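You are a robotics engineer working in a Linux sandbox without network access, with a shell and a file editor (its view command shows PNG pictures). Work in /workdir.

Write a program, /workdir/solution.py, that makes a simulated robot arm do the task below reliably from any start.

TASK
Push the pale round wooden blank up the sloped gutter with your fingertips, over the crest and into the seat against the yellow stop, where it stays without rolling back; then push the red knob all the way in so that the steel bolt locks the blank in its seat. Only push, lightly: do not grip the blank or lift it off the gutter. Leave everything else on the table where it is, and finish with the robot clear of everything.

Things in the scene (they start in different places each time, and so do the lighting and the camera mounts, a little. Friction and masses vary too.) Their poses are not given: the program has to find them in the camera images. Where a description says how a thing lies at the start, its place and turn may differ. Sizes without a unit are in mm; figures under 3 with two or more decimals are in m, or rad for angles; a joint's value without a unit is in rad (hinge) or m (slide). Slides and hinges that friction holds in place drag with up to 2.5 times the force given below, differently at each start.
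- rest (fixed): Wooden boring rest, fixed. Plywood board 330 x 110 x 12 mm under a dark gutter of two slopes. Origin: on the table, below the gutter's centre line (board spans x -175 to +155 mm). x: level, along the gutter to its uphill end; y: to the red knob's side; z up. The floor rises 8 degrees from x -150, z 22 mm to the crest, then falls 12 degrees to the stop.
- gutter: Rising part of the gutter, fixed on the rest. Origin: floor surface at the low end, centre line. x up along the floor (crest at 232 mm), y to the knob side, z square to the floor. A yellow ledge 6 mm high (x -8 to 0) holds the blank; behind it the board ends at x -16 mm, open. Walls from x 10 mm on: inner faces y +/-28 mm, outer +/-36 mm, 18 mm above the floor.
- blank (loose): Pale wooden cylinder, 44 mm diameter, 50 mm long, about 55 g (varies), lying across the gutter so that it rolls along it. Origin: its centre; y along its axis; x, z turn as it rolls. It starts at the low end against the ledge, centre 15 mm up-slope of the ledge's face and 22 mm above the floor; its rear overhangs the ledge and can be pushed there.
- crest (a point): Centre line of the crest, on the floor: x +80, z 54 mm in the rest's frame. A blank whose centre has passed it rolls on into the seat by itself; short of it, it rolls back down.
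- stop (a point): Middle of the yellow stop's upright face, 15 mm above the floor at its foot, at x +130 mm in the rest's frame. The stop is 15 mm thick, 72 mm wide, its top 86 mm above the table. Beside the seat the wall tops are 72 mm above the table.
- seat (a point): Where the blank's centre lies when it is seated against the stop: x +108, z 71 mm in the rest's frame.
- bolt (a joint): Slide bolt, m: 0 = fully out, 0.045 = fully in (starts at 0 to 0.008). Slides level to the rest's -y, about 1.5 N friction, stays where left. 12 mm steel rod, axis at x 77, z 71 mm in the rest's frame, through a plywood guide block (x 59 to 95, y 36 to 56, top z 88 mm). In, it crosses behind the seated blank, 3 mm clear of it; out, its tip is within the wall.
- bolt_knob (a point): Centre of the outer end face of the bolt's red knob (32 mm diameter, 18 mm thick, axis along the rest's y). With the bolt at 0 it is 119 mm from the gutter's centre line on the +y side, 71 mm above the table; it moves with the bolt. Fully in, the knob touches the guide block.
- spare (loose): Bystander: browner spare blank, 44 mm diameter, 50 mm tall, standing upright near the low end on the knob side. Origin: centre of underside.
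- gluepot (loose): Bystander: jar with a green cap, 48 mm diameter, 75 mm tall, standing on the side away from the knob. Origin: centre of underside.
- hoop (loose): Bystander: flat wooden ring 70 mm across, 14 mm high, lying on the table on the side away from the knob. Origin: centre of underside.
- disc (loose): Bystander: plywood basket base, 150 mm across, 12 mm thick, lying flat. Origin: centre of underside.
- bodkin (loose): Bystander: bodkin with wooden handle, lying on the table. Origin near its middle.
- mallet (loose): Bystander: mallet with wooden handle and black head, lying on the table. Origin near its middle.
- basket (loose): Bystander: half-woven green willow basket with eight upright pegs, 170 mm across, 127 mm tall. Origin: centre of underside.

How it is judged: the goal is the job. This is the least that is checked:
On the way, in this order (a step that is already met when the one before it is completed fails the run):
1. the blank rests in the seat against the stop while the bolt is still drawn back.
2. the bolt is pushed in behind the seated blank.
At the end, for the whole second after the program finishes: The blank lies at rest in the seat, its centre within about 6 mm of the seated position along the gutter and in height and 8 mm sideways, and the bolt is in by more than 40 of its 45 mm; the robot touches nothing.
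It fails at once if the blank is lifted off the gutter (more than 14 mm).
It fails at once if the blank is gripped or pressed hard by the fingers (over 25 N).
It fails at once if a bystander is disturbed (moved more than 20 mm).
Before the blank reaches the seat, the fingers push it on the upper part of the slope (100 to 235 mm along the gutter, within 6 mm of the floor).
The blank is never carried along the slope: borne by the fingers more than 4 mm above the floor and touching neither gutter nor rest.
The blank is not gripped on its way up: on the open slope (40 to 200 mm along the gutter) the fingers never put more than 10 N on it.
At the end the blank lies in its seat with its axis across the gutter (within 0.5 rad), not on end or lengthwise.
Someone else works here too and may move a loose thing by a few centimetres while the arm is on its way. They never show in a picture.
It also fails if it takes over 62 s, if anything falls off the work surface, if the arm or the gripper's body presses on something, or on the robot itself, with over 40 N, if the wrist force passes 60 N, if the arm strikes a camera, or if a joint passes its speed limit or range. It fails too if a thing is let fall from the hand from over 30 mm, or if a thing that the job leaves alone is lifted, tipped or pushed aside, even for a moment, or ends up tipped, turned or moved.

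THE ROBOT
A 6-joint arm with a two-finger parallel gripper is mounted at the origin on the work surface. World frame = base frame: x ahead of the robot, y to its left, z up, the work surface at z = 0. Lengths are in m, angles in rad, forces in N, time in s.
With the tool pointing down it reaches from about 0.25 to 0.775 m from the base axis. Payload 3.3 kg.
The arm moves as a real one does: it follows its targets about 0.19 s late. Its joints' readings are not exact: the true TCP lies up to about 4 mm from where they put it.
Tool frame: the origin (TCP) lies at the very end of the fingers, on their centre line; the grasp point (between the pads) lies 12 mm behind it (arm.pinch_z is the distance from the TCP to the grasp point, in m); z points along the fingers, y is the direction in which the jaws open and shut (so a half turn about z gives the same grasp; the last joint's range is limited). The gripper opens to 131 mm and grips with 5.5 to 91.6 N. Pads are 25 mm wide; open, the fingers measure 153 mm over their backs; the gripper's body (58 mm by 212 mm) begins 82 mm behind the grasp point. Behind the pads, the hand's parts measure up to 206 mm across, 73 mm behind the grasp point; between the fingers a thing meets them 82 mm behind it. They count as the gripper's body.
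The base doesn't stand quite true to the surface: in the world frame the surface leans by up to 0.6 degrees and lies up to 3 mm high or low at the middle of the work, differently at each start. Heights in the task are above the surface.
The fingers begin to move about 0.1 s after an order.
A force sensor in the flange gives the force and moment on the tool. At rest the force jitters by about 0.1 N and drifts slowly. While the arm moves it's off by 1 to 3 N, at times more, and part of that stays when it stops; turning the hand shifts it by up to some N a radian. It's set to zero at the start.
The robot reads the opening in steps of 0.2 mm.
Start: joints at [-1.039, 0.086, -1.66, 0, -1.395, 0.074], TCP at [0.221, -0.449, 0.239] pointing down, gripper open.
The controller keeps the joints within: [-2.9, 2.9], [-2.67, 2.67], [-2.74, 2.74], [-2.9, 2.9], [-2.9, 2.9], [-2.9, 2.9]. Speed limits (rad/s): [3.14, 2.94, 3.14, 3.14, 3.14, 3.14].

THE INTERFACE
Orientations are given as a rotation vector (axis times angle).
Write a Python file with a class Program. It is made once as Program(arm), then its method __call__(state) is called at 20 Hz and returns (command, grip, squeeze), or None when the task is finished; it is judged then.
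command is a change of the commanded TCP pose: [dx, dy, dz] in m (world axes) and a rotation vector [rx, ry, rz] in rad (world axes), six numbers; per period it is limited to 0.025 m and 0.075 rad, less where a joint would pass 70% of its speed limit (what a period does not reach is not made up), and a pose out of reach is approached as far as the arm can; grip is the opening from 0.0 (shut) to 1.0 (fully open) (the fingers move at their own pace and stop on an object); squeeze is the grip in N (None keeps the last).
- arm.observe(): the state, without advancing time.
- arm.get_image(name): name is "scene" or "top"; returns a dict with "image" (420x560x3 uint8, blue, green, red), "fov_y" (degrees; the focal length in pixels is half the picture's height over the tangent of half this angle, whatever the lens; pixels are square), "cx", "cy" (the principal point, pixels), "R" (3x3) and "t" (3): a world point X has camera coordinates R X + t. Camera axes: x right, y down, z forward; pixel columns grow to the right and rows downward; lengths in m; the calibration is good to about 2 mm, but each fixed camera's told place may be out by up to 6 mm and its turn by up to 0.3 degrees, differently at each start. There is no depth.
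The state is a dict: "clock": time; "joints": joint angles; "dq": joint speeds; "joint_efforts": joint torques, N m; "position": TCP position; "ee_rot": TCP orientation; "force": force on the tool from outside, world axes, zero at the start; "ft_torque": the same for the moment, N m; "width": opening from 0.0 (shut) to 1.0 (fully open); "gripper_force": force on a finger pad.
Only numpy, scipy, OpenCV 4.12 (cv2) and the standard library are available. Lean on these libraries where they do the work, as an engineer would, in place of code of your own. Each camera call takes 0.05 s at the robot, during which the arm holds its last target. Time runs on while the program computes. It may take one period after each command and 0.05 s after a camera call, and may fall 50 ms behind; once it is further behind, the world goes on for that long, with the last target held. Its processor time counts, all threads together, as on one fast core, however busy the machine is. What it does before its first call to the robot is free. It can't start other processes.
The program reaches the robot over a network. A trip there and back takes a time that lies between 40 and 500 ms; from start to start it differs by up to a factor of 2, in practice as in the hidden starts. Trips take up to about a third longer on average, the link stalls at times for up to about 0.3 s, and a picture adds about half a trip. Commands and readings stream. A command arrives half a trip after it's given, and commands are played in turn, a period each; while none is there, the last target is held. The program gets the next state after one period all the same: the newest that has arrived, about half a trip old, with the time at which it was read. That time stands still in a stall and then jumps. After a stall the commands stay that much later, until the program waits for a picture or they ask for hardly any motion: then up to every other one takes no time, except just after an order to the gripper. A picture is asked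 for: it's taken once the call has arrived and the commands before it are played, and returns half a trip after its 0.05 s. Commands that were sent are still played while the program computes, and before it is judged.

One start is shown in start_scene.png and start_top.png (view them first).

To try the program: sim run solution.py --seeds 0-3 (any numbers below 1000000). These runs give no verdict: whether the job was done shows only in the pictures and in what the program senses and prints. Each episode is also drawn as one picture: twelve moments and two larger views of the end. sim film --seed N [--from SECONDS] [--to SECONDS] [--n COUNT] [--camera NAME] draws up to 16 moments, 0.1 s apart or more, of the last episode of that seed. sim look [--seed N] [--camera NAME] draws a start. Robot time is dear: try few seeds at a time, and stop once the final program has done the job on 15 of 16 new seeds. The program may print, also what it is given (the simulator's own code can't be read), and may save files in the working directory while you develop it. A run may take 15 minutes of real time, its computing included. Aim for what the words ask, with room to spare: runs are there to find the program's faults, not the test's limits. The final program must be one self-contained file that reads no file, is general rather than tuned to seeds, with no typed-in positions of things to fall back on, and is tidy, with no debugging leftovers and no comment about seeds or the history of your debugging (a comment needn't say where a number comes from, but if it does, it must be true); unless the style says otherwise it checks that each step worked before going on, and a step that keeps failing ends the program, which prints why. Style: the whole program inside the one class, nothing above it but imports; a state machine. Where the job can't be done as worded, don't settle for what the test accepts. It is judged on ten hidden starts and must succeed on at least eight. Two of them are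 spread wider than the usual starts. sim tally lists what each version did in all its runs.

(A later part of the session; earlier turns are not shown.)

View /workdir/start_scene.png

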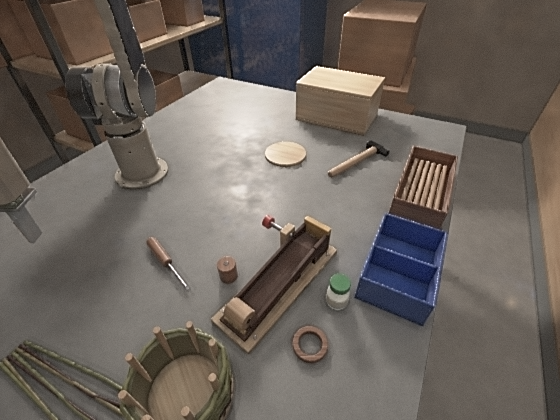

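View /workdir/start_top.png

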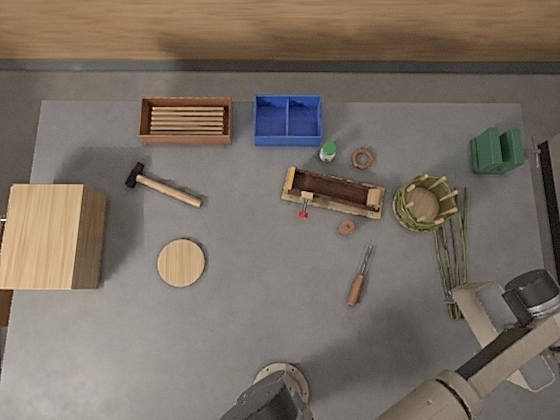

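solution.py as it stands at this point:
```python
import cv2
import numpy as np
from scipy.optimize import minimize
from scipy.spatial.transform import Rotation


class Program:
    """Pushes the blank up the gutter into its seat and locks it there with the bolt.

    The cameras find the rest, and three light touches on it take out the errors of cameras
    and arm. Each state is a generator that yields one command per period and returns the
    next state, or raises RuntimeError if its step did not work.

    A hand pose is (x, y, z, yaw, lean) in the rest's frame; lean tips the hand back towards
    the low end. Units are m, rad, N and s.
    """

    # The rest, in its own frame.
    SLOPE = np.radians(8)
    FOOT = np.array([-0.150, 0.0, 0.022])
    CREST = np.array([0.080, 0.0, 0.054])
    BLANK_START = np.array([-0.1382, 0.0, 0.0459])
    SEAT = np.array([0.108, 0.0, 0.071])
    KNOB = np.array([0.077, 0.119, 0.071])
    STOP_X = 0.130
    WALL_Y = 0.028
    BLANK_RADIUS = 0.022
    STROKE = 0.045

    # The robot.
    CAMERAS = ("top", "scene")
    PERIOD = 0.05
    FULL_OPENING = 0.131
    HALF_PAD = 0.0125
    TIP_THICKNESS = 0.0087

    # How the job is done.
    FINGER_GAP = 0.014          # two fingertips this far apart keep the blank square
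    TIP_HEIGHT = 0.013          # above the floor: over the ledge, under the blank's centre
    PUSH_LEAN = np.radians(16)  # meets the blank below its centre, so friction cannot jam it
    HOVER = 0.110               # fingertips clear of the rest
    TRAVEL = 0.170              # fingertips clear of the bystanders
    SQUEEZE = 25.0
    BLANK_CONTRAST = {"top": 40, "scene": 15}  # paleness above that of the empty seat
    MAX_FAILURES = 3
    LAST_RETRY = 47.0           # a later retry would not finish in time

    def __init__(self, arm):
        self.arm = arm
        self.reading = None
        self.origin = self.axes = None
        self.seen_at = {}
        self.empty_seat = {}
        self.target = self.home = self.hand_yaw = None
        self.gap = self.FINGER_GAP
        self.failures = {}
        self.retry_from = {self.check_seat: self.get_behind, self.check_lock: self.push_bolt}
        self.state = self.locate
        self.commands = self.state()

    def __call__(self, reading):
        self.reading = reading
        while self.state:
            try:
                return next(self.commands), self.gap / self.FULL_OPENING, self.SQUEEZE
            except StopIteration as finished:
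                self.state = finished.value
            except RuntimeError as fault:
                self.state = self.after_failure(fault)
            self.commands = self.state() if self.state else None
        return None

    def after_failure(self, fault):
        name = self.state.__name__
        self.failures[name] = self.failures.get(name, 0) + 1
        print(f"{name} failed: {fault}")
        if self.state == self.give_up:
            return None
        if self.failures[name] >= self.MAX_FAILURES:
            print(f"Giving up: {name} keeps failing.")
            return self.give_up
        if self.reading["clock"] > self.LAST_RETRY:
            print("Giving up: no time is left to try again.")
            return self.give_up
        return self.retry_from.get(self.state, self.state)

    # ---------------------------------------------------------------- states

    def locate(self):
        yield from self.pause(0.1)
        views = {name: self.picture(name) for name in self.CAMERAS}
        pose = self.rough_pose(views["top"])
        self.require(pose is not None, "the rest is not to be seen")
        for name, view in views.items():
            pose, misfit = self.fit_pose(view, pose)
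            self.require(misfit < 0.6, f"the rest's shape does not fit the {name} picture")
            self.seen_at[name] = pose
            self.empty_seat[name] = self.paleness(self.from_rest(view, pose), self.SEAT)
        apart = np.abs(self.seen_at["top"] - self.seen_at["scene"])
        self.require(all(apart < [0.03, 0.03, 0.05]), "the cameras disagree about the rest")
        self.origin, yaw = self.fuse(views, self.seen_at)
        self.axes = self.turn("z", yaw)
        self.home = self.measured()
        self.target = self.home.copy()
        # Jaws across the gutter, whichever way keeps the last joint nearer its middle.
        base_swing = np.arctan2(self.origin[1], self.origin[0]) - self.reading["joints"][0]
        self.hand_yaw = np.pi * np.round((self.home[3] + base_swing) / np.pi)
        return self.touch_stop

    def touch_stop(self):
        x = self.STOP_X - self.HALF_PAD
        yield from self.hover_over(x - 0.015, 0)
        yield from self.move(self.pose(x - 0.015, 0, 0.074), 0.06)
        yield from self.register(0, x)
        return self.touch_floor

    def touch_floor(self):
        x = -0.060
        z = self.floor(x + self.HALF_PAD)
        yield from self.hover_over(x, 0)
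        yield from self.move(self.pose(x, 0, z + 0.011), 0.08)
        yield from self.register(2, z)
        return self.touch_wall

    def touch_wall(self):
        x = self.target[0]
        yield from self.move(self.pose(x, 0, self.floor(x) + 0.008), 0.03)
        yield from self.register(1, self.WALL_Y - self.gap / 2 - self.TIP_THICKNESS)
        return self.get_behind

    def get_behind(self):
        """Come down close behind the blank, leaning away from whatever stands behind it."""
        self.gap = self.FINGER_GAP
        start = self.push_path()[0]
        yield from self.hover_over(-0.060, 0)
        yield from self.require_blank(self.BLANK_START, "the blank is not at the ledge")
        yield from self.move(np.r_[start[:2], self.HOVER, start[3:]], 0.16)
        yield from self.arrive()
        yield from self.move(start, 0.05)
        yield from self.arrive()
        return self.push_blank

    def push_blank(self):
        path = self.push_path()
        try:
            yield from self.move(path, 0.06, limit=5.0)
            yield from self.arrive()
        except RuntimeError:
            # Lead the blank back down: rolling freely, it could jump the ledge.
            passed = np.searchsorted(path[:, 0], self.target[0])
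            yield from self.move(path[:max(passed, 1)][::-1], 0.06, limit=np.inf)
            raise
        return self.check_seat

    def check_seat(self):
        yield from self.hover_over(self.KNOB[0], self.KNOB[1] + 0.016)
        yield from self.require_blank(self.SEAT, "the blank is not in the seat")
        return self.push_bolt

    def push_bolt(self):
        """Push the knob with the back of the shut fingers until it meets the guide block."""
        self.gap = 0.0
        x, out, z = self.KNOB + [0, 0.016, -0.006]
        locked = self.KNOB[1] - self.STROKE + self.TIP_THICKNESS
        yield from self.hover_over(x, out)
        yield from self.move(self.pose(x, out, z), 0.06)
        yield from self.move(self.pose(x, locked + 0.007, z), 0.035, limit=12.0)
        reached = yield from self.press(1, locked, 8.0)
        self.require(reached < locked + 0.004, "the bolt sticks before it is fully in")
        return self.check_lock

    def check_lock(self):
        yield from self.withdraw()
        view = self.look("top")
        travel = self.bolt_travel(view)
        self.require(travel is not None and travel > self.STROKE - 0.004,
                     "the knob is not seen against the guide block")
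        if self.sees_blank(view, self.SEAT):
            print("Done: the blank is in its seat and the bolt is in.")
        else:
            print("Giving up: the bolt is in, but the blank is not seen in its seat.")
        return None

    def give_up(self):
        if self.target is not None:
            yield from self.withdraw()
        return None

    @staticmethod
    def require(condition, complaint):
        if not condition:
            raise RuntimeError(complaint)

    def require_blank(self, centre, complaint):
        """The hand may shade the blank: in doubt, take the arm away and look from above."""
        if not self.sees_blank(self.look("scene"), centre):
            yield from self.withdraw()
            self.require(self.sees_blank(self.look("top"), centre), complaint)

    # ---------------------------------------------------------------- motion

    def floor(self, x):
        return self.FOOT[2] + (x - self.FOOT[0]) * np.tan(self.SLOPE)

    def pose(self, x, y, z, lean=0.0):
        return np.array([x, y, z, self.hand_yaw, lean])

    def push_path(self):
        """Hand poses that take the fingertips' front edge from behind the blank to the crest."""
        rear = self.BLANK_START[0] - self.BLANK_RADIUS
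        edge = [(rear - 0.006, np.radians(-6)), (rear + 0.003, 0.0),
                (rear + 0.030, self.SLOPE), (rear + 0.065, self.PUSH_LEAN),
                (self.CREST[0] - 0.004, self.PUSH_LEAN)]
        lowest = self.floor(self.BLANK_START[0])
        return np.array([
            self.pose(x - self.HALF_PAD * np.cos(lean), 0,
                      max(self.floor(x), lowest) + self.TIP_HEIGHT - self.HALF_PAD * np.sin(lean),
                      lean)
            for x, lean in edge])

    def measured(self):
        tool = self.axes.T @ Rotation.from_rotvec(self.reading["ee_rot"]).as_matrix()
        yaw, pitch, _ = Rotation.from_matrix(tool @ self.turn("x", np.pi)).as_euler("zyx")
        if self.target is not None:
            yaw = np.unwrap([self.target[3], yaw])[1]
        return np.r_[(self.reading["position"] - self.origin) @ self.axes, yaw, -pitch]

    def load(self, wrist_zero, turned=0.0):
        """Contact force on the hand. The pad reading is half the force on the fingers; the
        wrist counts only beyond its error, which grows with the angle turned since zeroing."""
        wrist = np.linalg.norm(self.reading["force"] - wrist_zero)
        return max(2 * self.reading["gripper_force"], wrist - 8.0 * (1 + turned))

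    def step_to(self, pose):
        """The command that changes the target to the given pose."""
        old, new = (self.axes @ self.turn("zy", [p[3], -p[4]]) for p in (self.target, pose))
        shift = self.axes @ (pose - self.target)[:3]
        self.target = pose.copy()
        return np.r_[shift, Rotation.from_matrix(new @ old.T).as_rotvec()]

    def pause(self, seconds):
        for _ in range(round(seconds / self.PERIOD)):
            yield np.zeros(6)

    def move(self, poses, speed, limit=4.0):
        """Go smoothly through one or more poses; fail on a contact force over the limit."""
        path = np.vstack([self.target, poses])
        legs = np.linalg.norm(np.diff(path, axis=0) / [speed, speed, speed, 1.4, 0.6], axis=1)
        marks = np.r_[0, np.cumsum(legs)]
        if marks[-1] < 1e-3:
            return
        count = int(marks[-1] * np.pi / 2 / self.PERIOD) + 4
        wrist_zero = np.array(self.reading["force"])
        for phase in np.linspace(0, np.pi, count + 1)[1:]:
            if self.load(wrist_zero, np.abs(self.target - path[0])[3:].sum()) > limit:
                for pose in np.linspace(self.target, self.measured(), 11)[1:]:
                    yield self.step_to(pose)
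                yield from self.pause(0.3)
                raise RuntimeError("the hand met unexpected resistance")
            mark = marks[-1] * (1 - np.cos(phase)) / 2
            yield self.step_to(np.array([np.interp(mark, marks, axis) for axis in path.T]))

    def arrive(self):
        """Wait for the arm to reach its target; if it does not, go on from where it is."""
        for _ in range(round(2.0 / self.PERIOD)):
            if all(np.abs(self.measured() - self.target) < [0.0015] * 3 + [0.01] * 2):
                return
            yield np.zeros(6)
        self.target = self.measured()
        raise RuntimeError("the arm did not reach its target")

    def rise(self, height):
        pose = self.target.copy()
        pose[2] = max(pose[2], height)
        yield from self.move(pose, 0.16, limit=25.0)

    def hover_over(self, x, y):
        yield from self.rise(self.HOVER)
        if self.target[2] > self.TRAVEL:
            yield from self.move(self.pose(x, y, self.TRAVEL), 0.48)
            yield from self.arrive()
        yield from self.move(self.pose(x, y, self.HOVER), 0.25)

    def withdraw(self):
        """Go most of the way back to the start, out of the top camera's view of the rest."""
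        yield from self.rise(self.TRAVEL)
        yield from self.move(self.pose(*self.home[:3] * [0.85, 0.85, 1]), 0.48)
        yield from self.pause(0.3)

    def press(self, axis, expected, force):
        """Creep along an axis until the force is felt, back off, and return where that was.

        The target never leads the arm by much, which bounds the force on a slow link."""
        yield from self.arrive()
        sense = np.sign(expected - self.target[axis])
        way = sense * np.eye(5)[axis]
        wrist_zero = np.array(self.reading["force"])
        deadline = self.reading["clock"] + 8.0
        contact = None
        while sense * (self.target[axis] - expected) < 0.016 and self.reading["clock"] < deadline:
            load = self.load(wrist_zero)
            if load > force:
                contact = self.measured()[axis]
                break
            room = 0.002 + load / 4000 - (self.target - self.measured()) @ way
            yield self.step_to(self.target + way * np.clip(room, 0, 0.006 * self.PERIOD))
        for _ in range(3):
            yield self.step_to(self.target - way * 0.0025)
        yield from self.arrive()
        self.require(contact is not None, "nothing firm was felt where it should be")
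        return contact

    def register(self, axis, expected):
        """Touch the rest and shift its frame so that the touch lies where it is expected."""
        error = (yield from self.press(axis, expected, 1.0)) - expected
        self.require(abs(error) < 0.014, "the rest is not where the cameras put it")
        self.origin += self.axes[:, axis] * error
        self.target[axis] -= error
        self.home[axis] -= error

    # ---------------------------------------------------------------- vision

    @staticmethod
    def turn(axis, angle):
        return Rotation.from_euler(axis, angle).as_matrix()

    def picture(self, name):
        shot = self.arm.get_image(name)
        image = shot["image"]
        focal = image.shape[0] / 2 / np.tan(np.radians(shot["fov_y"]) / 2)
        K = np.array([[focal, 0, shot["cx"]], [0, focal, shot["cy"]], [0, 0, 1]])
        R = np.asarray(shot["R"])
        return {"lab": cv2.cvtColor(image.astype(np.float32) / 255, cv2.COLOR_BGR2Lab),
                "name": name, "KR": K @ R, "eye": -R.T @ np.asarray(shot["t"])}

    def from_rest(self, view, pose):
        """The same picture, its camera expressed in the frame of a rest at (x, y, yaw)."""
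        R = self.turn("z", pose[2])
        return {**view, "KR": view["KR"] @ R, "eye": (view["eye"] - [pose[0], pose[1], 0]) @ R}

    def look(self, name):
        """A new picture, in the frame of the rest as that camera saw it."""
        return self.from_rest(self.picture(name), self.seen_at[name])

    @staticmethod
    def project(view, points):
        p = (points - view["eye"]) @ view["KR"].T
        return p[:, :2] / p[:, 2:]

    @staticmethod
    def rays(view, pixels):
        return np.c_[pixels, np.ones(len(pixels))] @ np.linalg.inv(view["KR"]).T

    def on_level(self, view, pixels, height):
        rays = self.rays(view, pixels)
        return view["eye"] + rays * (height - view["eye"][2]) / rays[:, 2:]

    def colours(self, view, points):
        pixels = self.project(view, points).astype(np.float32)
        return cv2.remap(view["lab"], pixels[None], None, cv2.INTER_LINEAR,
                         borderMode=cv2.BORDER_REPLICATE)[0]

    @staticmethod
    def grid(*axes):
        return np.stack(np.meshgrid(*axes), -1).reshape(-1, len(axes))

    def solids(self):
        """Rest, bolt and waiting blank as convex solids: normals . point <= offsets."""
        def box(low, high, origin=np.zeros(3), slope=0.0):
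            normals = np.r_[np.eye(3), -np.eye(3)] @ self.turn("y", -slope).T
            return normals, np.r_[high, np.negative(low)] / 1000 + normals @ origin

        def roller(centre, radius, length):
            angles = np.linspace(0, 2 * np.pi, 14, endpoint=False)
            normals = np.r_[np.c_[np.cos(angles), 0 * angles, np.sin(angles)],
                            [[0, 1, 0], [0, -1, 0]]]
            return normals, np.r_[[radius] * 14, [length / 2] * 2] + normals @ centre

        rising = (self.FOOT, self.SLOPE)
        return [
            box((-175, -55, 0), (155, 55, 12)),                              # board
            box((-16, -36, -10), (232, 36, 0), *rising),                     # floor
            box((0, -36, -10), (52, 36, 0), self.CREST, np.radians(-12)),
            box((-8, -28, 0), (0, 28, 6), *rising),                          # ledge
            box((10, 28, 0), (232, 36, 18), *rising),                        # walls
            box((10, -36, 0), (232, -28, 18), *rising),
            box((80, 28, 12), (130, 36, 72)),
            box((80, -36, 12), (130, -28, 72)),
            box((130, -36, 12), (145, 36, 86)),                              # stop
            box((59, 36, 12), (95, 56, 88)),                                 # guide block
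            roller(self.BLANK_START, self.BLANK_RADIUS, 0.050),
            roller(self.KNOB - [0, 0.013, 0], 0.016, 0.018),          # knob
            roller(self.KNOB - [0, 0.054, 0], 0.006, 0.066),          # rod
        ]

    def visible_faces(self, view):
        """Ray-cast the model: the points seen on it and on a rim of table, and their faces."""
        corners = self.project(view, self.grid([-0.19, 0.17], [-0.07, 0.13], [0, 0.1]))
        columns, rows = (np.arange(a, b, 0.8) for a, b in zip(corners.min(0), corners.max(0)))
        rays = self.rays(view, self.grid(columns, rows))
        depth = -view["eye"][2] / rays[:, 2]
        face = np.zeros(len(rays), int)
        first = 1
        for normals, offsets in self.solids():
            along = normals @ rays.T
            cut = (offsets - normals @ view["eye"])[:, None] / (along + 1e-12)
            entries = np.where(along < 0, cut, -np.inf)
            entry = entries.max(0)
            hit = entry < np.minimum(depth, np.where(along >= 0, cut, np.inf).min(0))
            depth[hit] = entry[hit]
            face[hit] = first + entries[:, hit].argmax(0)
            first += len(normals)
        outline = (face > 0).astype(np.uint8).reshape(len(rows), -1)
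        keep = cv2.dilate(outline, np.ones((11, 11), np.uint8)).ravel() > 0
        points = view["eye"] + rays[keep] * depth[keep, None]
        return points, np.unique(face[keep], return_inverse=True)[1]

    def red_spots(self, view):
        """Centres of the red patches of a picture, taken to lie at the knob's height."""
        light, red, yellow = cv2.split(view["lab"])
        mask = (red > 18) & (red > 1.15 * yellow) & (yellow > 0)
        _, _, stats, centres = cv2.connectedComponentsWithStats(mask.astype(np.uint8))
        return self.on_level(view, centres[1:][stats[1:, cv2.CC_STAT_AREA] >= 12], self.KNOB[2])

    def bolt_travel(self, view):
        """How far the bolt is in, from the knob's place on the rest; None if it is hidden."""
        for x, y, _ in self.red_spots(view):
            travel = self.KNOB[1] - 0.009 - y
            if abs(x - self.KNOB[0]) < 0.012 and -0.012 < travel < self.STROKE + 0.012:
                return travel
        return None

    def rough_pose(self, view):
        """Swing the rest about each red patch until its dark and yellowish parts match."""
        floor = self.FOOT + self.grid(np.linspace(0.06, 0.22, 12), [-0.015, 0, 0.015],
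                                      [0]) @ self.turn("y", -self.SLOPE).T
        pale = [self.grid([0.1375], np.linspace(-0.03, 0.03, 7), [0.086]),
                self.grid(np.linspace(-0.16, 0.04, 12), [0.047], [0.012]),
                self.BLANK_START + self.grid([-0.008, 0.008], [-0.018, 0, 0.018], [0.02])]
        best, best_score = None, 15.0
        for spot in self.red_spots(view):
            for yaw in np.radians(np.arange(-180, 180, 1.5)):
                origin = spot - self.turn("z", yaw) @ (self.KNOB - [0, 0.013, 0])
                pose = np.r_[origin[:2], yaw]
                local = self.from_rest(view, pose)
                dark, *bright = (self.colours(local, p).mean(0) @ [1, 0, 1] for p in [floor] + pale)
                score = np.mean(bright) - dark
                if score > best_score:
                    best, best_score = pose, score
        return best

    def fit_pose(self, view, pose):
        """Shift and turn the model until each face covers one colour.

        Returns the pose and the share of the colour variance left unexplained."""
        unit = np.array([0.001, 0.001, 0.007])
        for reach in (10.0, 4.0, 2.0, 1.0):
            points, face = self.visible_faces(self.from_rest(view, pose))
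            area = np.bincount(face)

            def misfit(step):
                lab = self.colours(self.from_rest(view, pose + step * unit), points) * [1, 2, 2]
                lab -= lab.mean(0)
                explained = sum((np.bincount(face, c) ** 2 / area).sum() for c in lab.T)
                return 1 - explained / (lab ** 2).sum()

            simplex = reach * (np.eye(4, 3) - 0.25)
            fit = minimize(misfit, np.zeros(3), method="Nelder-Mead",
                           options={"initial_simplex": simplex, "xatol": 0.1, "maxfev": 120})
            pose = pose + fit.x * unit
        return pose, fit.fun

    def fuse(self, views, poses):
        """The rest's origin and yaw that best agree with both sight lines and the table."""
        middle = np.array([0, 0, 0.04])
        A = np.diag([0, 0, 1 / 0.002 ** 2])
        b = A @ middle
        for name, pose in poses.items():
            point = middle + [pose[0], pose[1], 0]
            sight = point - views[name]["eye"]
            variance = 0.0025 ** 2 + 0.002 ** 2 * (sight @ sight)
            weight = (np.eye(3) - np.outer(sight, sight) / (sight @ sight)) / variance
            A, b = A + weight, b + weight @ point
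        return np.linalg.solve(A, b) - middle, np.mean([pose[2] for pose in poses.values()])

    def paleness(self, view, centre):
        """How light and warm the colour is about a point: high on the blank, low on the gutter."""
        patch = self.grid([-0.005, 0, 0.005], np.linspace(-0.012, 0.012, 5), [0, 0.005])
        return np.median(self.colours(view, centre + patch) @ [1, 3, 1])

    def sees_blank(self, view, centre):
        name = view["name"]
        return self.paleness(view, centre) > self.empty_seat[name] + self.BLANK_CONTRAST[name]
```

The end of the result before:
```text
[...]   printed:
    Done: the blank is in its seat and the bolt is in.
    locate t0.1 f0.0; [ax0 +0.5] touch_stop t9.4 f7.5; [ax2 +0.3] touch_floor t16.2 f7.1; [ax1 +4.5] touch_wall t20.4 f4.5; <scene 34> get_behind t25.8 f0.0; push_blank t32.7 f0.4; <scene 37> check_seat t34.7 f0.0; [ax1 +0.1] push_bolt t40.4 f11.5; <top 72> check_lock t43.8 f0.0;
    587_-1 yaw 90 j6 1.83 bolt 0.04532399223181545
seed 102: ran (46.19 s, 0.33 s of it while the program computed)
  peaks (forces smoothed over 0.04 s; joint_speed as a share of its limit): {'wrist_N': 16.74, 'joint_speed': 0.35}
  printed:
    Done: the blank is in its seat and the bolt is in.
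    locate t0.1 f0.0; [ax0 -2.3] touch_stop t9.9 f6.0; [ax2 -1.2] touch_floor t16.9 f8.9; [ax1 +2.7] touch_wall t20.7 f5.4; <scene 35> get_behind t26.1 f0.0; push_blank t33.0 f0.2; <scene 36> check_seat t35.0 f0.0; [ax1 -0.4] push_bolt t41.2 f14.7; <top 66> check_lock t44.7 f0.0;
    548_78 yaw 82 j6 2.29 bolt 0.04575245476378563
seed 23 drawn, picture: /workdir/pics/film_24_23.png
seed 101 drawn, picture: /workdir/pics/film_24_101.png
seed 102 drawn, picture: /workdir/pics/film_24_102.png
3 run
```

```bash
cd /workdir; python3 - <<'E'
s=open('solution.py').read()
a="self.move(self.pose(*self.home[:3] * [0.85, 0.85, 1]), 0.48)"
assert a in s
s=s.replace("        yield from "+a,"        share = np.array([0.87, 0.87, 1, 0.5, 1])\n        yield from self.move(share * self.home + (1 - share) * self.pose(0, 0, 0), 0.48)")
open('solution.py','w').write(s)
E
cat solution.py devtail.py > inj1.py; cat >> inj1.py <<'E'
    hit=False
    def load(s,*a):
        if s.state.__name__=='push_blank' and s.target[0]>-.04 and not s.hit:
            s.hit=True; return 9.
        return super().load(*a)
E
cat solution.py devtail.py > inj2.py; echo '    BLANK_CONTRAST=property(lambda s:{"top":40,"scene":999 if s.state.__name__=="check_seat" else 15})' >> inj2.py
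sim run inj1.py --seeds 26; sim run inj2.py --seeds 47; sed -n 1,290p solution.py
```

```text
seed 26: ran (50.57 s, 0.37 s of it while the program computed)
  peaks (forces smoothed over 0.04 s; joint_speed as a share of its limit): {'wrist_N': 12.6, 'joint_speed': 0.38}
  printed:
    push_blank failed: the hand met unexpected resistance
    Done: the blank is in its seat and the bolt is in.
    locate t0.1 f0.0; [ax0 -1.4] touch_stop t8.1 f6.4; [ax2 +0.2] touch_floor t14.6 f6.6; [ax1 -0.7] touch_wall t18.0 f3.8; <scene 40> get_behind t23.3 f0.0; push_blank t38.5 f0.3; <scene 40> check_seat t40.5 f0.0; [ax1 +1.7] push_bolt t46.0 f10.9; <top 72> check_lock t49.1 f0.0;
    554_-89 yaw 98 j6 1.55 bolt 0.046149826652219145
seed 26 drawn, picture: /workdir/pics/film_25_26.png
1 run
seed 47: ran (51.91 s, 0.42 s of it while the program computed)
  peaks (forces smoothed over 0.04 s; joint_speed as a share of its limit): {'wrist_N': 14.45, 'joint_speed': 0.26}
  printed:
    Done: the blank is in its seat and the bolt is in.
    locate t0.1 f0.0; [ax0 -2.4] touch_stop t9.5 f6.9; [ax2 -0.0] touch_floor t16.2 f9.3; [ax1 +3.2] touch_wall t20.0 f4.1; <scene 62> get_behind t25.4 f0.0; push_blank t32.2 f0.3; <scene 50> <top 70> check_seat t37.6 f0.0; [ax1 -0.1] push_bolt t46.7 f11.8; <top 70> check_lock t50.4 f0.0;
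    552_-76 yaw 74 j6 1.88 bolt 0.045002336187365696
seed 47 drawn, picture: /workdir/pics/film_26_47.png
1 run
import cv2
import numpy as np
from scipy.optimize import minimize
from scipy.spatial.transform import Rotation


class Program:
    """Pushes the blank up the gutter into its seat and locks it there with the bolt.

    The cameras find the rest, and three light touches on it take out the errors of cameras
    and arm. Each state is a generator that yields one command per period and returns the
    next state, or raises RuntimeError if its step did not work.

    A hand pose is (x, y, z, yaw, lean) in the rest's frame; lean tips the hand back towards
    the low end. Units are m, rad, N and s.
    """

    # The rest, in its own frame.
    SLOPE = np.radians(8)
    FOOT = np.array([-0.150, 0.0, 0.022])
    CREST = np.array([0.080, 0.0, 0.054])
    BLANK_START = np.array([-0.1382, 0.0, 0.0459])
    SEAT = np.array([0.108, 0.0, 0.071])
    KNOB = np.array([0.077, 0.119, 0.071])
    STOP_X = 0.130
    WALL_Y = 0.028
    BLANK_RADIUS = 0.022
    STROKE = 0.045

    # The robot.
    CAMERAS = ("top", "scene")
    PERIOD = 0.05
    FULL_OPENING = 0.131
    HALF_PAD = 0.0125
    TIP_THICKNESS = 0.0087

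    # How the job is done.
    FINGER_GAP = 0.014          # two fingertips this far apart keep the blank square
    TIP_HEIGHT = 0.013          # above the floor: over the ledge, under the blank's centre
    PUSH_LEAN = np.radians(16)  # meets the blank below its centre, so friction cannot jam it
    HOVER = 0.110               # fingertips clear of the rest
    TRAVEL = 0.170              # fingertips clear of the bystanders
    SQUEEZE = 25.0
    BLANK_CONTRAST = {"top": 40, "scene": 15}  # paleness above that of the empty seat
    MAX_FAILURES = 3
    LAST_RETRY = 47.0           # a later retry would not finish in time

    def __init__(self, arm):
        self.arm = arm
        self.reading = None
        self.origin = self.axes = None
        self.seen_at = {}
        self.empty_seat = {}
        self.target = self.home = self.hand_yaw = None
        self.gap = self.FINGER_GAP
        self.failures = {}
        self.retry_from = {self.check_seat: self.get_behind, self.check_lock: self.push_bolt}
        self.state = self.locate
        self.commands = self.state()

    def __call__(self, reading):
        self.reading = reading
        while self.state:
            try:
                return next(self.commands), self.gap / self.FULL_OPENING, self.SQUEEZE
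            except StopIteration as finished:
                self.state = finished.value
            except RuntimeError as fault:
                self.state = self.after_failure(fault)
            self.commands = self.state() if self.state else None
        return None

    def after_failure(self, fault):
        name = self.state.__name__
        self.failures[name] = self.failures.get(name, 0) + 1
        print(f"{name} failed: {fault}")
        if self.state == self.give_up:
            return None
        if self.failures[name] >= self.MAX_FAILURES:
            print(f"Giving up: {name} keeps failing.")
            return self.give_up
        if self.reading["clock"] > self.LAST_RETRY:
            print("Giving up: no time is left to try again.")
            return self.give_up
        return self.retry_from.get(self.state, self.state)

    # ---------------------------------------------------------------- states

    def locate(self):
        yield from self.pause(0.1)
        views = {name: self.picture(name) for name in self.CAMERAS}
        pose = self.rough_pose(views["top"])
        self.require(pose is not None, "the rest is not to be seen")
        for name, view in views.items():
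            pose, misfit = self.fit_pose(view, pose)
            self.require(misfit < 0.6, f"the rest's shape does not fit the {name} picture")
            self.seen_at[name] = pose
            self.empty_seat[name] = self.paleness(self.from_rest(view, pose), self.SEAT)
        apart = np.abs(self.seen_at["top"] - self.seen_at["scene"])
        self.require(all(apart < [0.03, 0.03, 0.05]), "the cameras disagree about the rest")
        self.origin, yaw = self.fuse(views, self.seen_at)
        self.axes = self.turn("z", yaw)
        self.home = self.measured()
        self.target = self.home.copy()
        # Jaws across the gutter, whichever way keeps the last joint nearer its middle.
        base_swing = np.arctan2(self.origin[1], self.origin[0]) - self.reading["joints"][0]
        self.hand_yaw = np.pi * np.round((self.home[3] + base_swing) / np.pi)
        return self.touch_stop

    def touch_stop(self):
        x = self.STOP_X - self.HALF_PAD
        yield from self.hover_over(x - 0.015, 0)
        yield from self.move(self.pose(x - 0.015, 0, 0.074), 0.06)
        yield from self.register(0, x)
        return self.touch_floor

    def touch_floor(self):
        x = -0.060
        z = self.floor(x + self.HALF_PAD)
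        yield from self.hover_over(x, 0)
        yield from self.move(self.pose(x, 0, z + 0.011), 0.08)
        yield from self.register(2, z)
        return self.touch_wall

    def touch_wall(self):
        x = self.target[0]
        yield from self.move(self.pose(x, 0, self.floor(x) + 0.008), 0.03)
        yield from self.register(1, self.WALL_Y - self.gap / 2 - self.TIP_THICKNESS)
        return self.get_behind

    def get_behind(self):
        """Come down close behind the blank, leaning away from whatever stands behind it."""
        self.gap = self.FINGER_GAP
        start = self.push_path()[0]
        yield from self.hover_over(-0.060, 0)
        yield from self.require_blank(self.BLANK_START, "the blank is not at the ledge")
        yield from self.move(np.r_[start[:2], self.HOVER, start[3:]], 0.16)
        yield from self.arrive()
        yield from self.move(start, 0.05)
        yield from self.arrive()
        return self.push_blank

    def push_blank(self):
        path = self.push_path()
        try:
            yield from self.move(path, 0.06, limit=5.0)
            yield from self.arrive()
        except RuntimeError:
            # Lead the blank back down: rolling freely, it could jump the ledge.
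            passed = np.searchsorted(path[:, 0], self.target[0])
            yield from self.move(path[:max(passed, 1)][::-1], 0.06, limit=np.inf)
            raise
        return self.check_seat

    def check_seat(self):
        yield from self.hover_over(self.KNOB[0], self.KNOB[1] + 0.016)
        yield from self.require_blank(self.SEAT, "the blank is not in the seat")
        return self.push_bolt

    def push_bolt(self):
        """Push the knob with the back of the shut fingers until it meets the guide block."""
        self.gap = 0.0
        x, out, z = self.KNOB + [0, 0.016, -0.006]
        locked = self.KNOB[1] - self.STROKE + self.TIP_THICKNESS
        yield from self.hover_over(x, out)
        yield from self.move(self.pose(x, out, z), 0.06)
        yield from self.move(self.pose(x, locked + 0.007, z), 0.035, limit=12.0)
        reached = yield from self.press(1, locked, 8.0)
        self.require(reached < locked + 0.004, "the bolt sticks before it is fully in")
        return self.check_lock

    def check_lock(self):
        yield from self.withdraw()
        view = self.look("top")
        travel = self.bolt_travel(view)
        self.require(travel is not None and travel > self.STROKE - 0.004,
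                     "the knob is not seen against the guide block")
        if self.sees_blank(view, self.SEAT):
            print("Done: the blank is in its seat and the bolt is in.")
        else:
            print("Giving up: the bolt is in, but the blank is not seen in its seat.")
        return None

    def give_up(self):
        if self.target is not None:
            yield from self.withdraw()
        return None

    @staticmethod
    def require(condition, complaint):
        if not condition:
            raise RuntimeError(complaint)

    def require_blank(self, centre, complaint):
        """The hand may shade the blank: in doubt, take the arm away and look from above."""
        if not self.sees_blank(self.look("scene"), centre):
            yield from self.withdraw()
            self.require(self.sees_blank(self.look("top"), centre), complaint)

    # ---------------------------------------------------------------- motion

    def floor(self, x):
        return self.FOOT[2] + (x - self.FOOT[0]) * np.tan(self.SLOPE)

    def pose(self, x, y, z, lean=0.0):
        return np.array([x, y, z, self.hand_yaw, lean])

    def push_path(self):
        """Hand poses that take the fingertips' front edge from behind the blank to the crest."""
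        rear = self.BLANK_START[0] - self.BLANK_RADIUS
        edge = [(rear - 0.006, np.radians(-6)), (rear + 0.003, 0.0),
                (rear + 0.030, self.SLOPE), (rear + 0.065, self.PUSH_LEAN),
                (self.CREST[0] - 0.004, self.PUSH_LEAN)]
        lowest = self.floor(self.BLANK_START[0])
        return np.array([
            self.pose(x - self.HALF_PAD * np.cos(lean), 0,
                      max(self.floor(x), lowest) + self.TIP_HEIGHT - self.HALF_PAD * np.sin(lean),
                      lean)
            for x, lean in edge])

    def measured(self):
        tool = self.axes.T @ Rotation.from_rotvec(self.reading["ee_rot"]).as_matrix()
        yaw, pitch, _ = Rotation.from_matrix(tool @ self.turn("x", np.pi)).as_euler("zyx")
        if self.target is not None:
            yaw = np.unwrap([self.target[3], yaw])[1]
        return np.r_[(self.reading["position"] - self.origin) @ self.axes, yaw, -pitch]

    def load(self, wrist_zero, turned=0.0):
        """Contact force on the hand. The pad reading is half the force on the fingers; the
        wrist counts only beyond its error, which grows with the angle turned since zeroing."""
        wrist = np.linalg.norm(self.reading["force"] - wrist_zero)
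        return max(2 * self.reading["gripper_force"], wrist - 8.0 * (1 + turned))

    def step_to(self, pose):
        """The command that changes the target to the given pose."""
        old, new = (self.axes @ self.turn("zy", [p[3], -p[4]]) for p in (self.target, pose))
        shift = self.axes @ (pose - self.target)[:3]
        self.target = pose.copy()
        return np.r_[shift, Rotation.from_matrix(new @ old.T).as_rotvec()]

    def pause(self, seconds):
        for _ in range(round(seconds / self.PERIOD)):
            yield np.zeros(6)

    def move(self, poses, speed, limit=4.0):
        """Go smoothly through one or more poses; fail on a contact force over the limit."""
        path = np.vstack([self.target, poses])
        legs = np.linalg.norm(np.diff(path, axis=0) / [speed, speed, speed, 1.4, 0.6], axis=1)
        marks = np.r_[0, np.cumsum(legs)]
        if marks[-1] < 1e-3:
            return
        count = int(marks[-1] * np.pi / 2 / self.PERIOD) + 4
        wrist_zero = np.array(self.reading["force"])
        for phase in np.linspace(0, np.pi, count + 1)[1:]:
            if self.load(wrist_zero, np.abs(self.target - path[0])[3:].sum()) > limit:
                for pose in np.linspace(self.target, self.measured(), 11)[1:]:
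                    yield self.step_to(pose)
                yield from self.pause(0.3)
                raise RuntimeError("the hand met unexpected resistance")
            mark = marks[-1] * (1 - np.cos(phase)) / 2
            yield self.step_to(np.array([np.interp(mark, marks, axis) for axis in path.T]))

    def arrive(self):
        """Wait for the arm to reach its target; if it does not, go on from where it is."""
        for _ in range(round(2.0 / self.PERIOD)):
            if all(np.abs(self.measured() - self.target) < [0.0015] * 3 + [0.01] * 2):
                return
            yield np.zeros(6)
        self.target = self.measured()
        raise RuntimeError("the arm did not reach its target")

    def rise(self, height):
        pose = self.target.copy()
        pose[2] = max(pose[2], height)
        yield from self.move(pose, 0.16, limit=25.0)

    def hover_over(self, x, y):
        yield from self.rise(self.HOVER)
        if self.target[2] > self.TRAVEL:
            yield from self.move(self.pose(x, y, self.TRAVEL), 0.48)
            yield from self.arrive()
        yield from self.move(self.pose(x, y, self.HOVER), 0.25)

    def withdraw(self):
        """Go most of the way back to the start, out of the top camera's view of the rest."""
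        yield from self.rise(self.TRAVEL)
        share = np.array([0.87, 0.87, 1, 0.5, 1])
        yield from self.move(share * self.home + (1 - share) * self.pose(0, 0, 0), 0.48)
        yield from self.pause(0.3)
```

```bash
cd /workdir; python3 - <<'E'
s=open('solution.py').read()
def r(a,b):
    global s
    assert s.count(a)==1,a
    s=s.replace(a,b)
r('''            yield from self.withdraw()
            self.require(self.sees_blank(self.look("top"), centre), complaint)
''','''            x, y = self.target[:2]
            yield from self.withdraw()
            self.require(self.sees_blank(self.look("top"), centre), complaint)
            yield from self.hover_over(x, y)
''')
r("so friction cannot jam it","where it rolls most easily")
open('solution.py','w').write(s)
E
sim run solution.py --seeds 1000-1003; sim run solution.py --seeds 1004-1007
```

```text
seed 1000: ran (47.76 s, 0.41 s of it while the program computed)
  peaks (forces smoothed over 0.04 s; joint_speed as a share of its limit): {'wrist_N': 13.9, 'joint_speed': 0.28}
  printed:
    Done: the blank is in its seat and the bolt is in.
seed 1001: ran (44.75 s, 0.38 s of it while the program computed)
  peaks (forces smoothed over 0.04 s; joint_speed as a share of its limit): {'wrist_N': 13.85, 'joint_speed': 0.36}
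  printed:
    Done: the blank is in its seat and the bolt is in.
seed 1002: ran (44.08 s, 0.37 s of it while the program computed)
  peaks (forces smoothed over 0.04 s; joint_speed as a share of its limit): {'wrist_N': 15.46, 'joint_speed': 0.4}
  printed:
    Done: the blank is in its seat and the bolt is in.
seed 1003: ran (42.89 s, 0.47 s of it while the program computed)
  peaks (forces smoothed over 0.04 s; joint_speed as a share of its limit): {'wrist_N': 13.2, 'joint_speed': 0.39}
  printed:
    Done: the blank is in its seat and the bolt is in.
seed 1000 drawn, picture: /workdir/pics/film_30_1000.png
seed 1001 drawn, picture: /workdir/pics/film_30_1001.png
seed 1002 drawn, picture: /workdir/pics/film_30_1002.png
seed 1003 drawn, picture: /workdir/pics/film_30_1003.png
4 run
seed 1004: ran (44.18 s, 0.44 s of it while the program computed)
  peaks (forces smoothed over 0.04 s; joint_speed as a share of its limit): {'wrist_N': 17.57, 'joint_speed': 0.41}
  printed:
    Done: the blank is in its seat and the bolt is in.
seed 1005: ran (44.67 s, 0.37 s of it while the program computed)
  peaks (forces smoothed over 0.04 s; joint_speed as a share of its limit): {'wrist_N': 13.8, 'joint_speed': 0.4}
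  printed:
    Done: the blank is in its seat and the bolt is in.
seed 1006: ran (44.56 s, 0.38 s of it while the program computed)
  peaks (forces smoothed over 0.04 s; joint_speed as a share of its limit): {'wrist_N': 15.25, 'joint_speed': 0.26}
  printed:
    Done: the blank is in its seat and the bolt is in.
seed 1007: ran (47.73 s, 0.35 s of it while the program computed)
  peaks (forces smoothed over 0.04 s; joint_speed as a share of its limit): {'wrist_N': 14.72, 'joint_speed': 0.28}
  printed:
    Done: the blank is in its seat and the bolt is in.
seed 1004 drawn, picture: /workdir/pics/film_34_1004.png
seed 1005 drawn, picture: /workdir/pics/film_34_1005.png
seed 1006 drawn, picture: /workdir/pics/film_34_1006.png
seed 1007 drawn, picture: /workdir/pics/film_34_1007.png
4 run
```

```bash
cd /workdir; sim run solution.py --seeds 1008-1011; sim run solution.py --seeds 1012-1015
python3 - <<'E'
import cv2,glob,numpy as np
T=[]
for s in range(1000,1016):
    im=cv2.imread(glob.glob(f'pics/film_*_{s}.png')[0])
    a=cv2.resize(im[:225,:300],(600,450),interpolation=cv2.INTER_CUBIC)[110:450,110:450]
    b=im[675:1125,600:][110:450,110:450]; c=cv2.resize(im[675:1125,:600][130:300,190:310],(240,340),interpolation=cv2.INTER_CUBIC)
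    T.append(cv2.putText(np.hstack([a,b,c]),str(s),(5,25),0,.7,(0,255,255),2))
for k in (0,1): cv2.imwrite(f'pics/final{k}.png',np.vstack([np.hstack(T[8*k+i:8*k+i+2]) for i in range(0,8,2)]))
E
sim film --seed 1003 --from 22 --to 39 --n 12 --camera scene; sim tally
```

View /workdir/pics/final0.png

View /workdir/pics/final1.png

```text
seed 1008: ran (44.27 s, 0.42 s of it while the program computed)
  peaks (forces smoothed over 0.04 s; joint_speed as a share of its limit): {'wrist_N': 14.93, 'joint_speed': 0.34}
  printed:
    Done: the blank is in its seat and the bolt is in.
seed 1009: ran (47.65 s, 0.41 s of it while the program computed)
  peaks (forces smoothed over 0.04 s; joint_speed as a share of its limit): {'wrist_N': 16.61, 'joint_speed': 0.27}
  printed:
    Done: the blank is in its seat and the bolt is in.
seed 1010: ran (48.2 s, 0.36 s of it while the program computed)
  peaks (forces smoothed over 0.04 s; joint_speed as a share of its limit): {'wrist_N': 13.74, 'joint_speed': 0.38}
  printed:
    Done: the blank is in its seat and the bolt is in.
seed 1011: ran (46.68 s, 0.38 s of it while the program computed)
  peaks (forces smoothed over 0.04 s; joint_speed as a share of its limit): {'wrist_N': 14.15, 'joint_speed': 0.3}
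  printed:
    Done: the blank is in its seat and the bolt is in.
seed 1008 drawn, picture: /workdir/pics/film_38_1008.png
seed 1009 drawn, picture: /workdir/pics/film_38_1009.png
seed 1010 drawn, picture: /workdir/pics/film_38_1010.png
seed 1011 drawn, picture: /workdir/pics/film_38_1011.png
4 run
seed 1012: ran (44.43 s, 0.38 s of it while the program computed)
  peaks (forces smoothed over 0.04 s; joint_speed as a share of its limit): {'wrist_N': 14.61, 'joint_speed': 0.36}
  printed:
    Done: the blank is in its seat and the bolt is in.
seed 1013: ran (44.23 s, 0.42 s of it while the program computed)
  peaks (forces smoothed over 0.04 s; joint_speed as a share of its limit): {'wrist_N': 11.12, 'joint_speed': 0.4}
  printed:
    Done: the blank is in its seat and the bolt is in.
seed 1014: ran (43.88 s, 0.42 s of it while the program computed)
  peaks (forces smoothed over 0.04 s; joint_speed as a share of its limit): {'wrist_N': 14.86, 'joint_speed': 0.34}
  printed:
    Done: the blank is in its seat and the bolt is in.
seed 1015: ran (45.41 s, 0.39 s of it while the program computed)
  peaks (forces smoothed over 0.04 s; joint_speed as a share of its limit): {'wrist_N': 14.55, 'joint_speed': 0.31}
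  printed:
    Done: the blank is in its seat and the bolt is in.
seed 1012 drawn, picture: /workdir/pics/film_42_1012.png
seed 1013 drawn, picture: /workdir/pics/film_42_1013.png
seed 1014 drawn, picture: /workdir/pics/film_42_1014.png
seed 1015 drawn, picture: /workdir/pics/film_42_1015.png
4 run
picture: /workdir/pics/part_1_1003.png
version 1, capture.py: 8 runs, on seeds 0-7; peak wrist force 0 N, highest fall 0 mm, largest shift of a thing to be left alone 0 mm
version 2, ex.py: 1 runs, on seeds 2; peak wrist force 45 N, highest fall 0 mm, largest shift of a thing to be left alone 0 mm
version 3, ex.py: 1 runs, on seeds 2; peak wrist force 18 N, highest fall 0 mm, largest shift of a thing to be left alone 0 mm
version 4, dev.py: 2 runs, on seeds 1-2; peak wrist force 16 N, highest fall 0 mm, largest shift of a thing to be left alone 0 mm
version 5, dev.py: 5 runs, on seeds 6,26,44,46-47; peak wrist force 15 N, highest fall 0 mm, largest shift of a thing to be left alone 0 mm
version 6, dev.py: 4 runs, on seeds 23,31,35,100; peak wrist force 16 N, highest fall 0 mm, largest shift of a thing to be left alone 0 mm
version 7, dev.py: 3 runs, on seeds 23,101-102; peak wrist force 18 N, highest fall 0 mm, largest shift of a thing to be left alone 0 mm
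version 8, inj1.py: 1 runs, on seeds 26; peak wrist force 13 N, highest fall 0 mm, largest shift of a thing to be left alone 0 mm
version 9, inj2.py: 1 runs, on seeds 47; peak wrist force 14 N, highest fall 0 mm, largest shift of a thing to be left alone 0 mm
version 10, solution.py as it stands: 16 runs, on seeds 1000-1015; peak wrist force 18 N, highest fall 0 mm, largest shift of a thing to be left alone 0 mm
```

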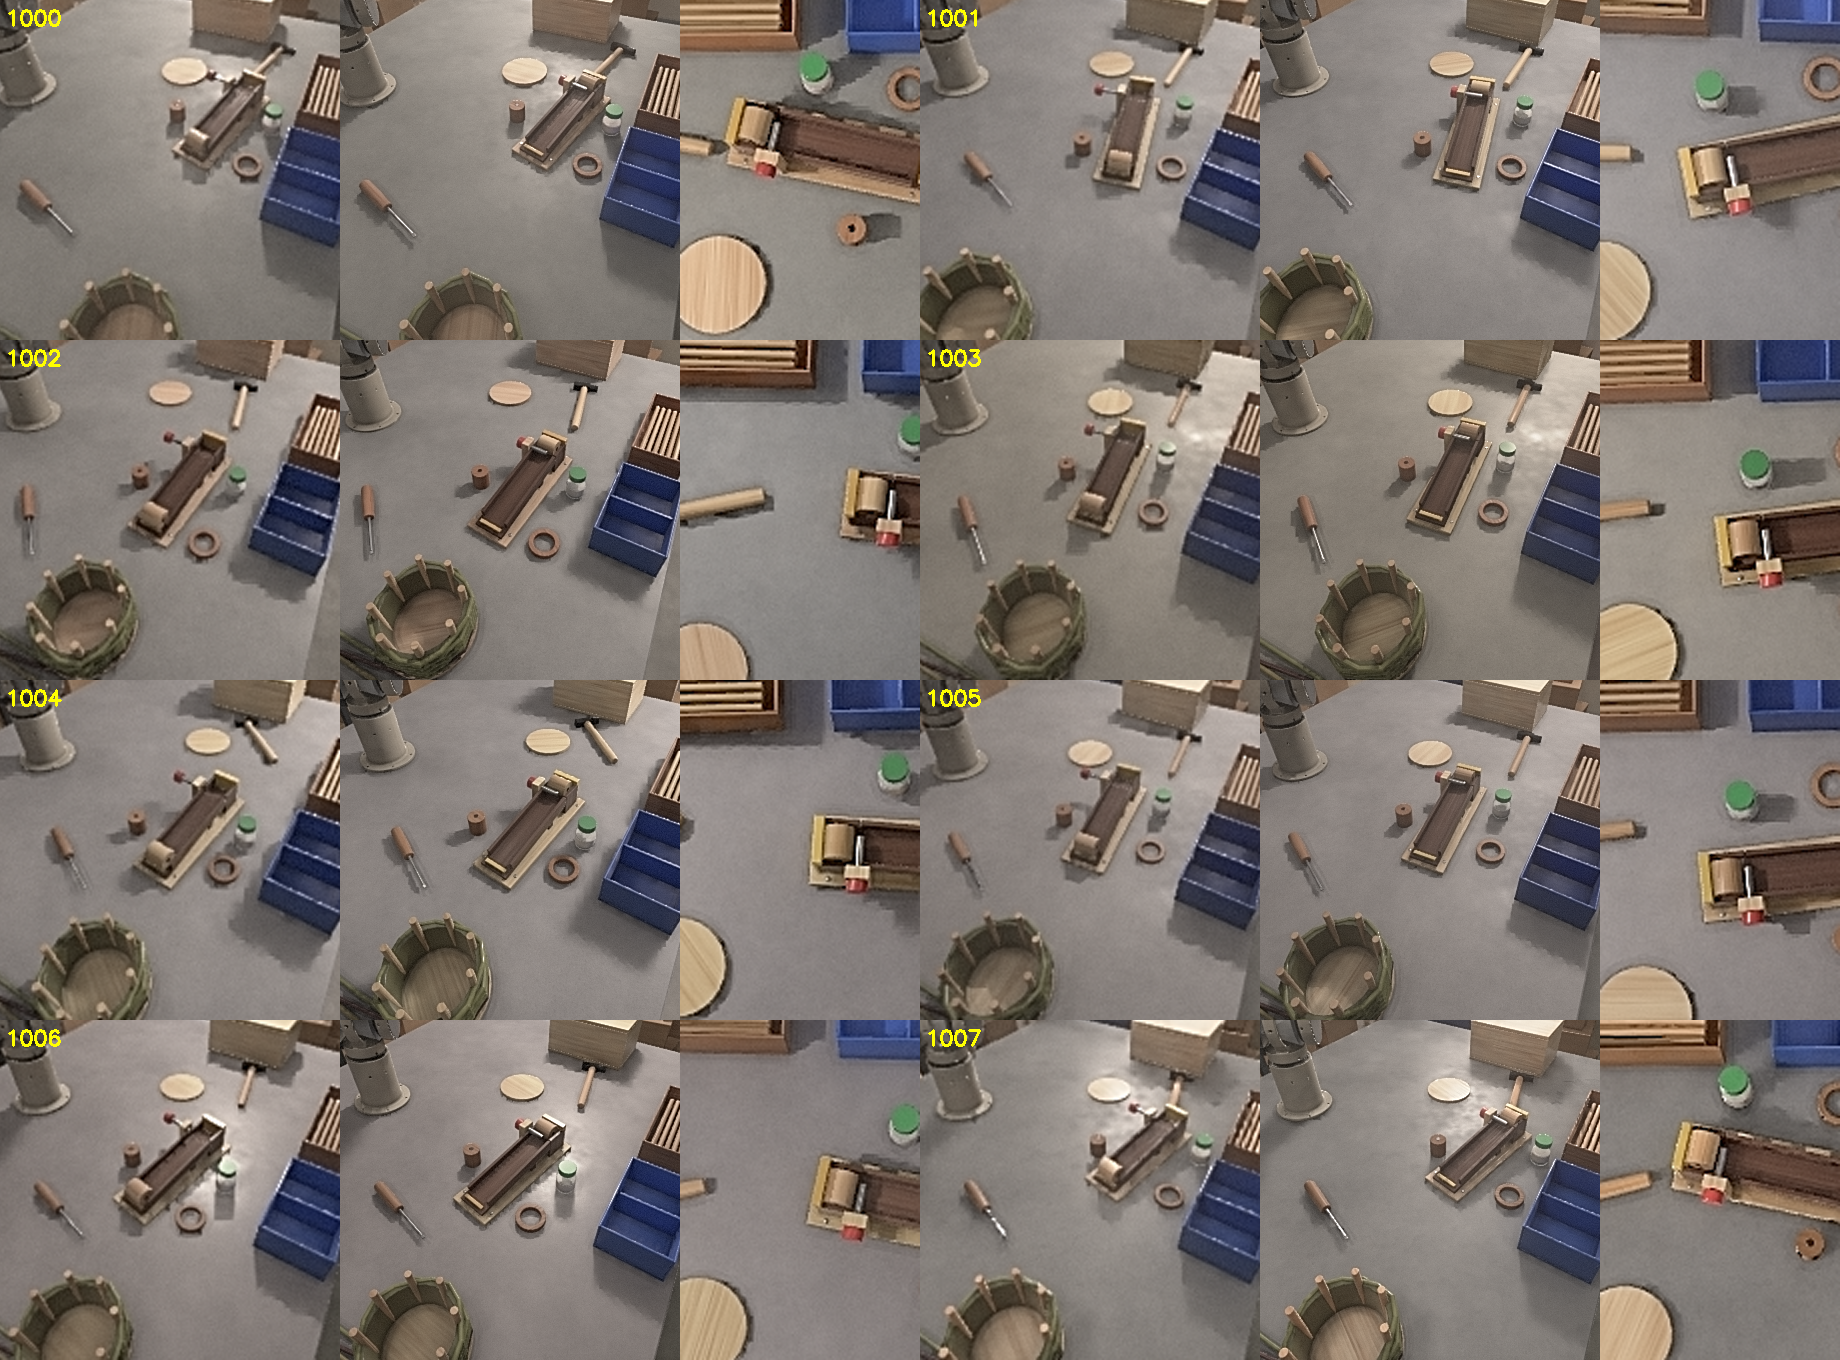

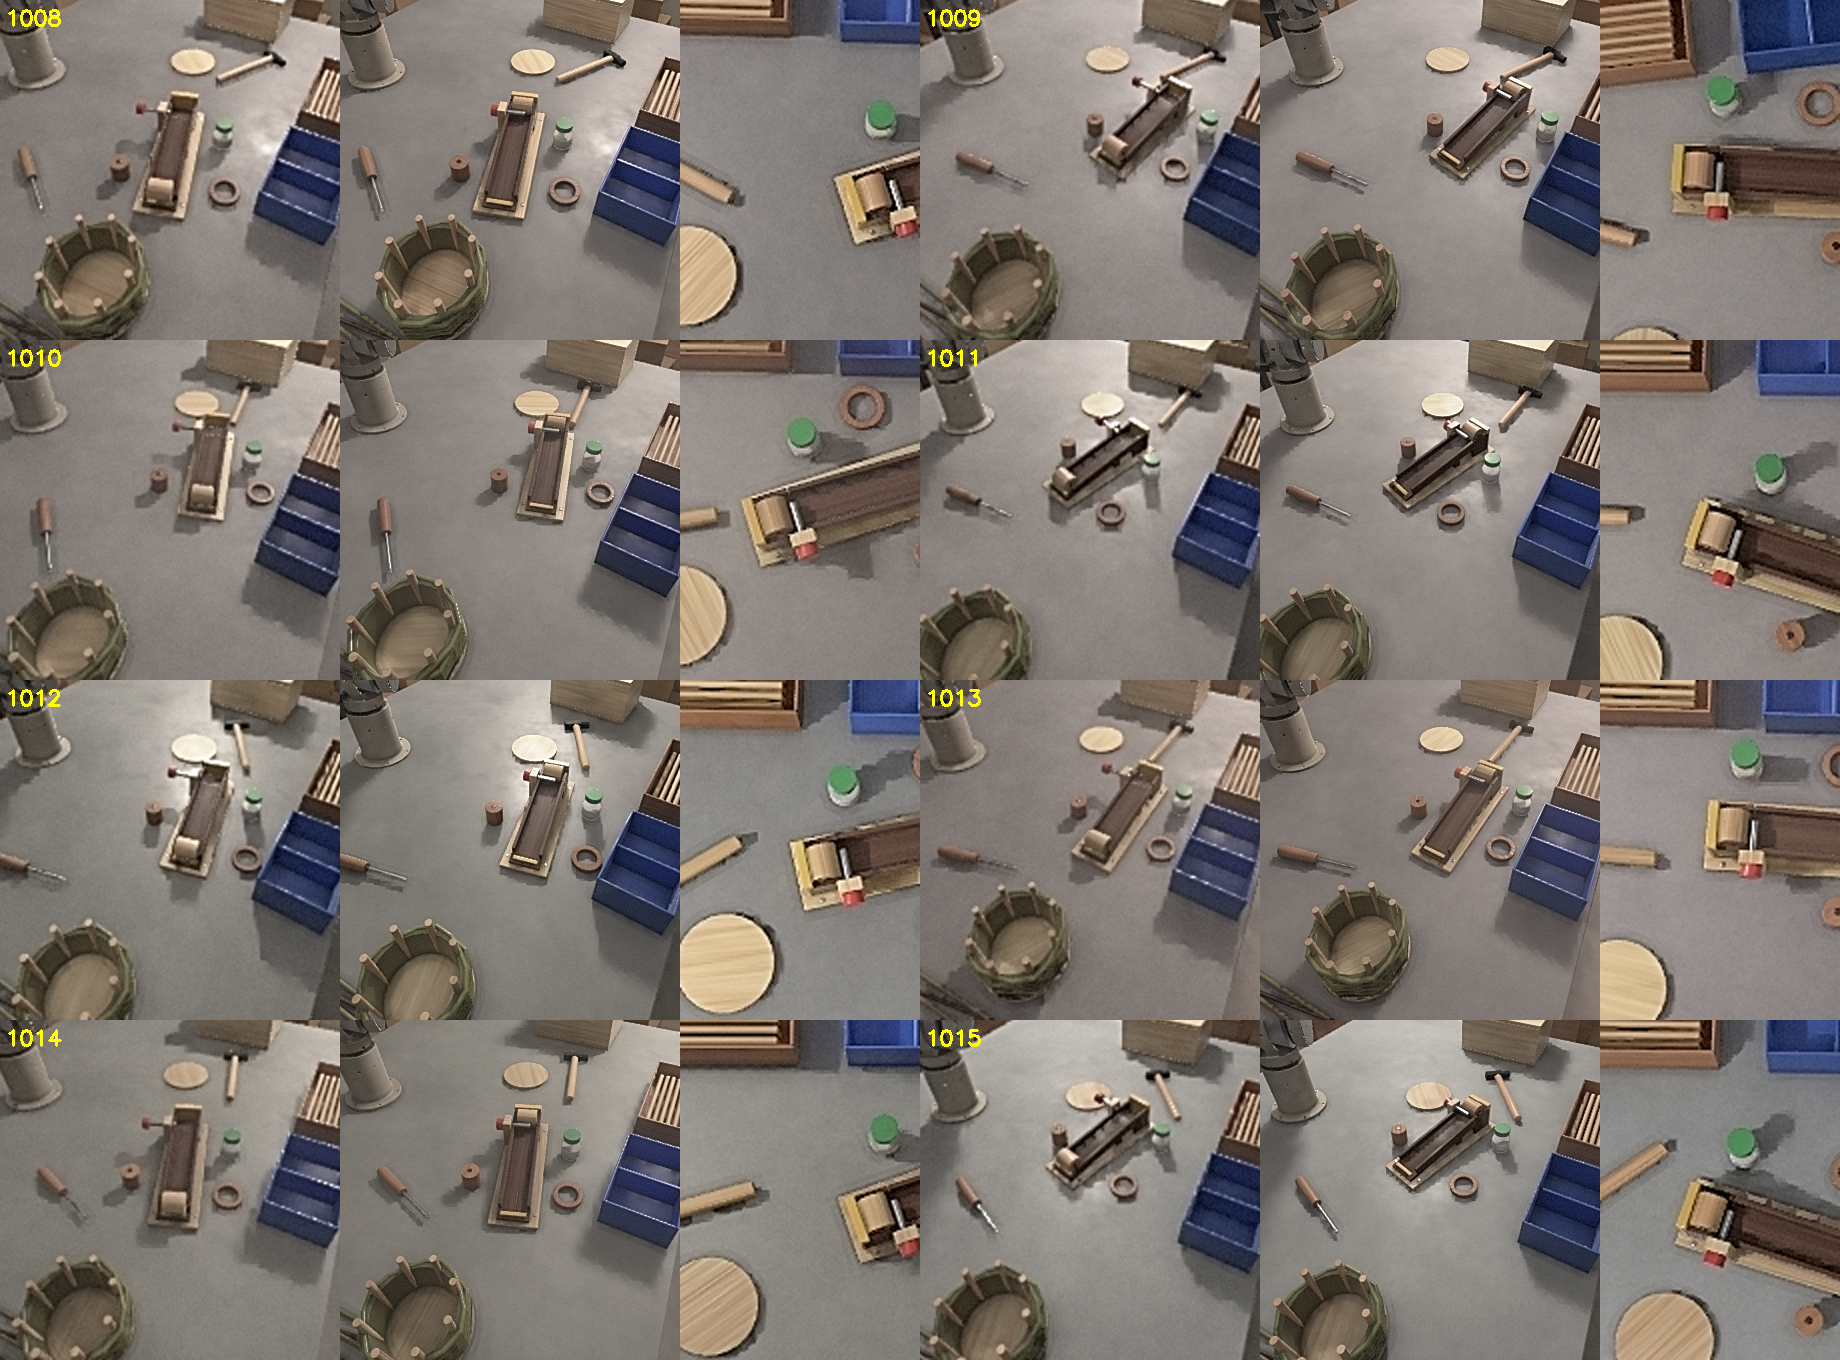

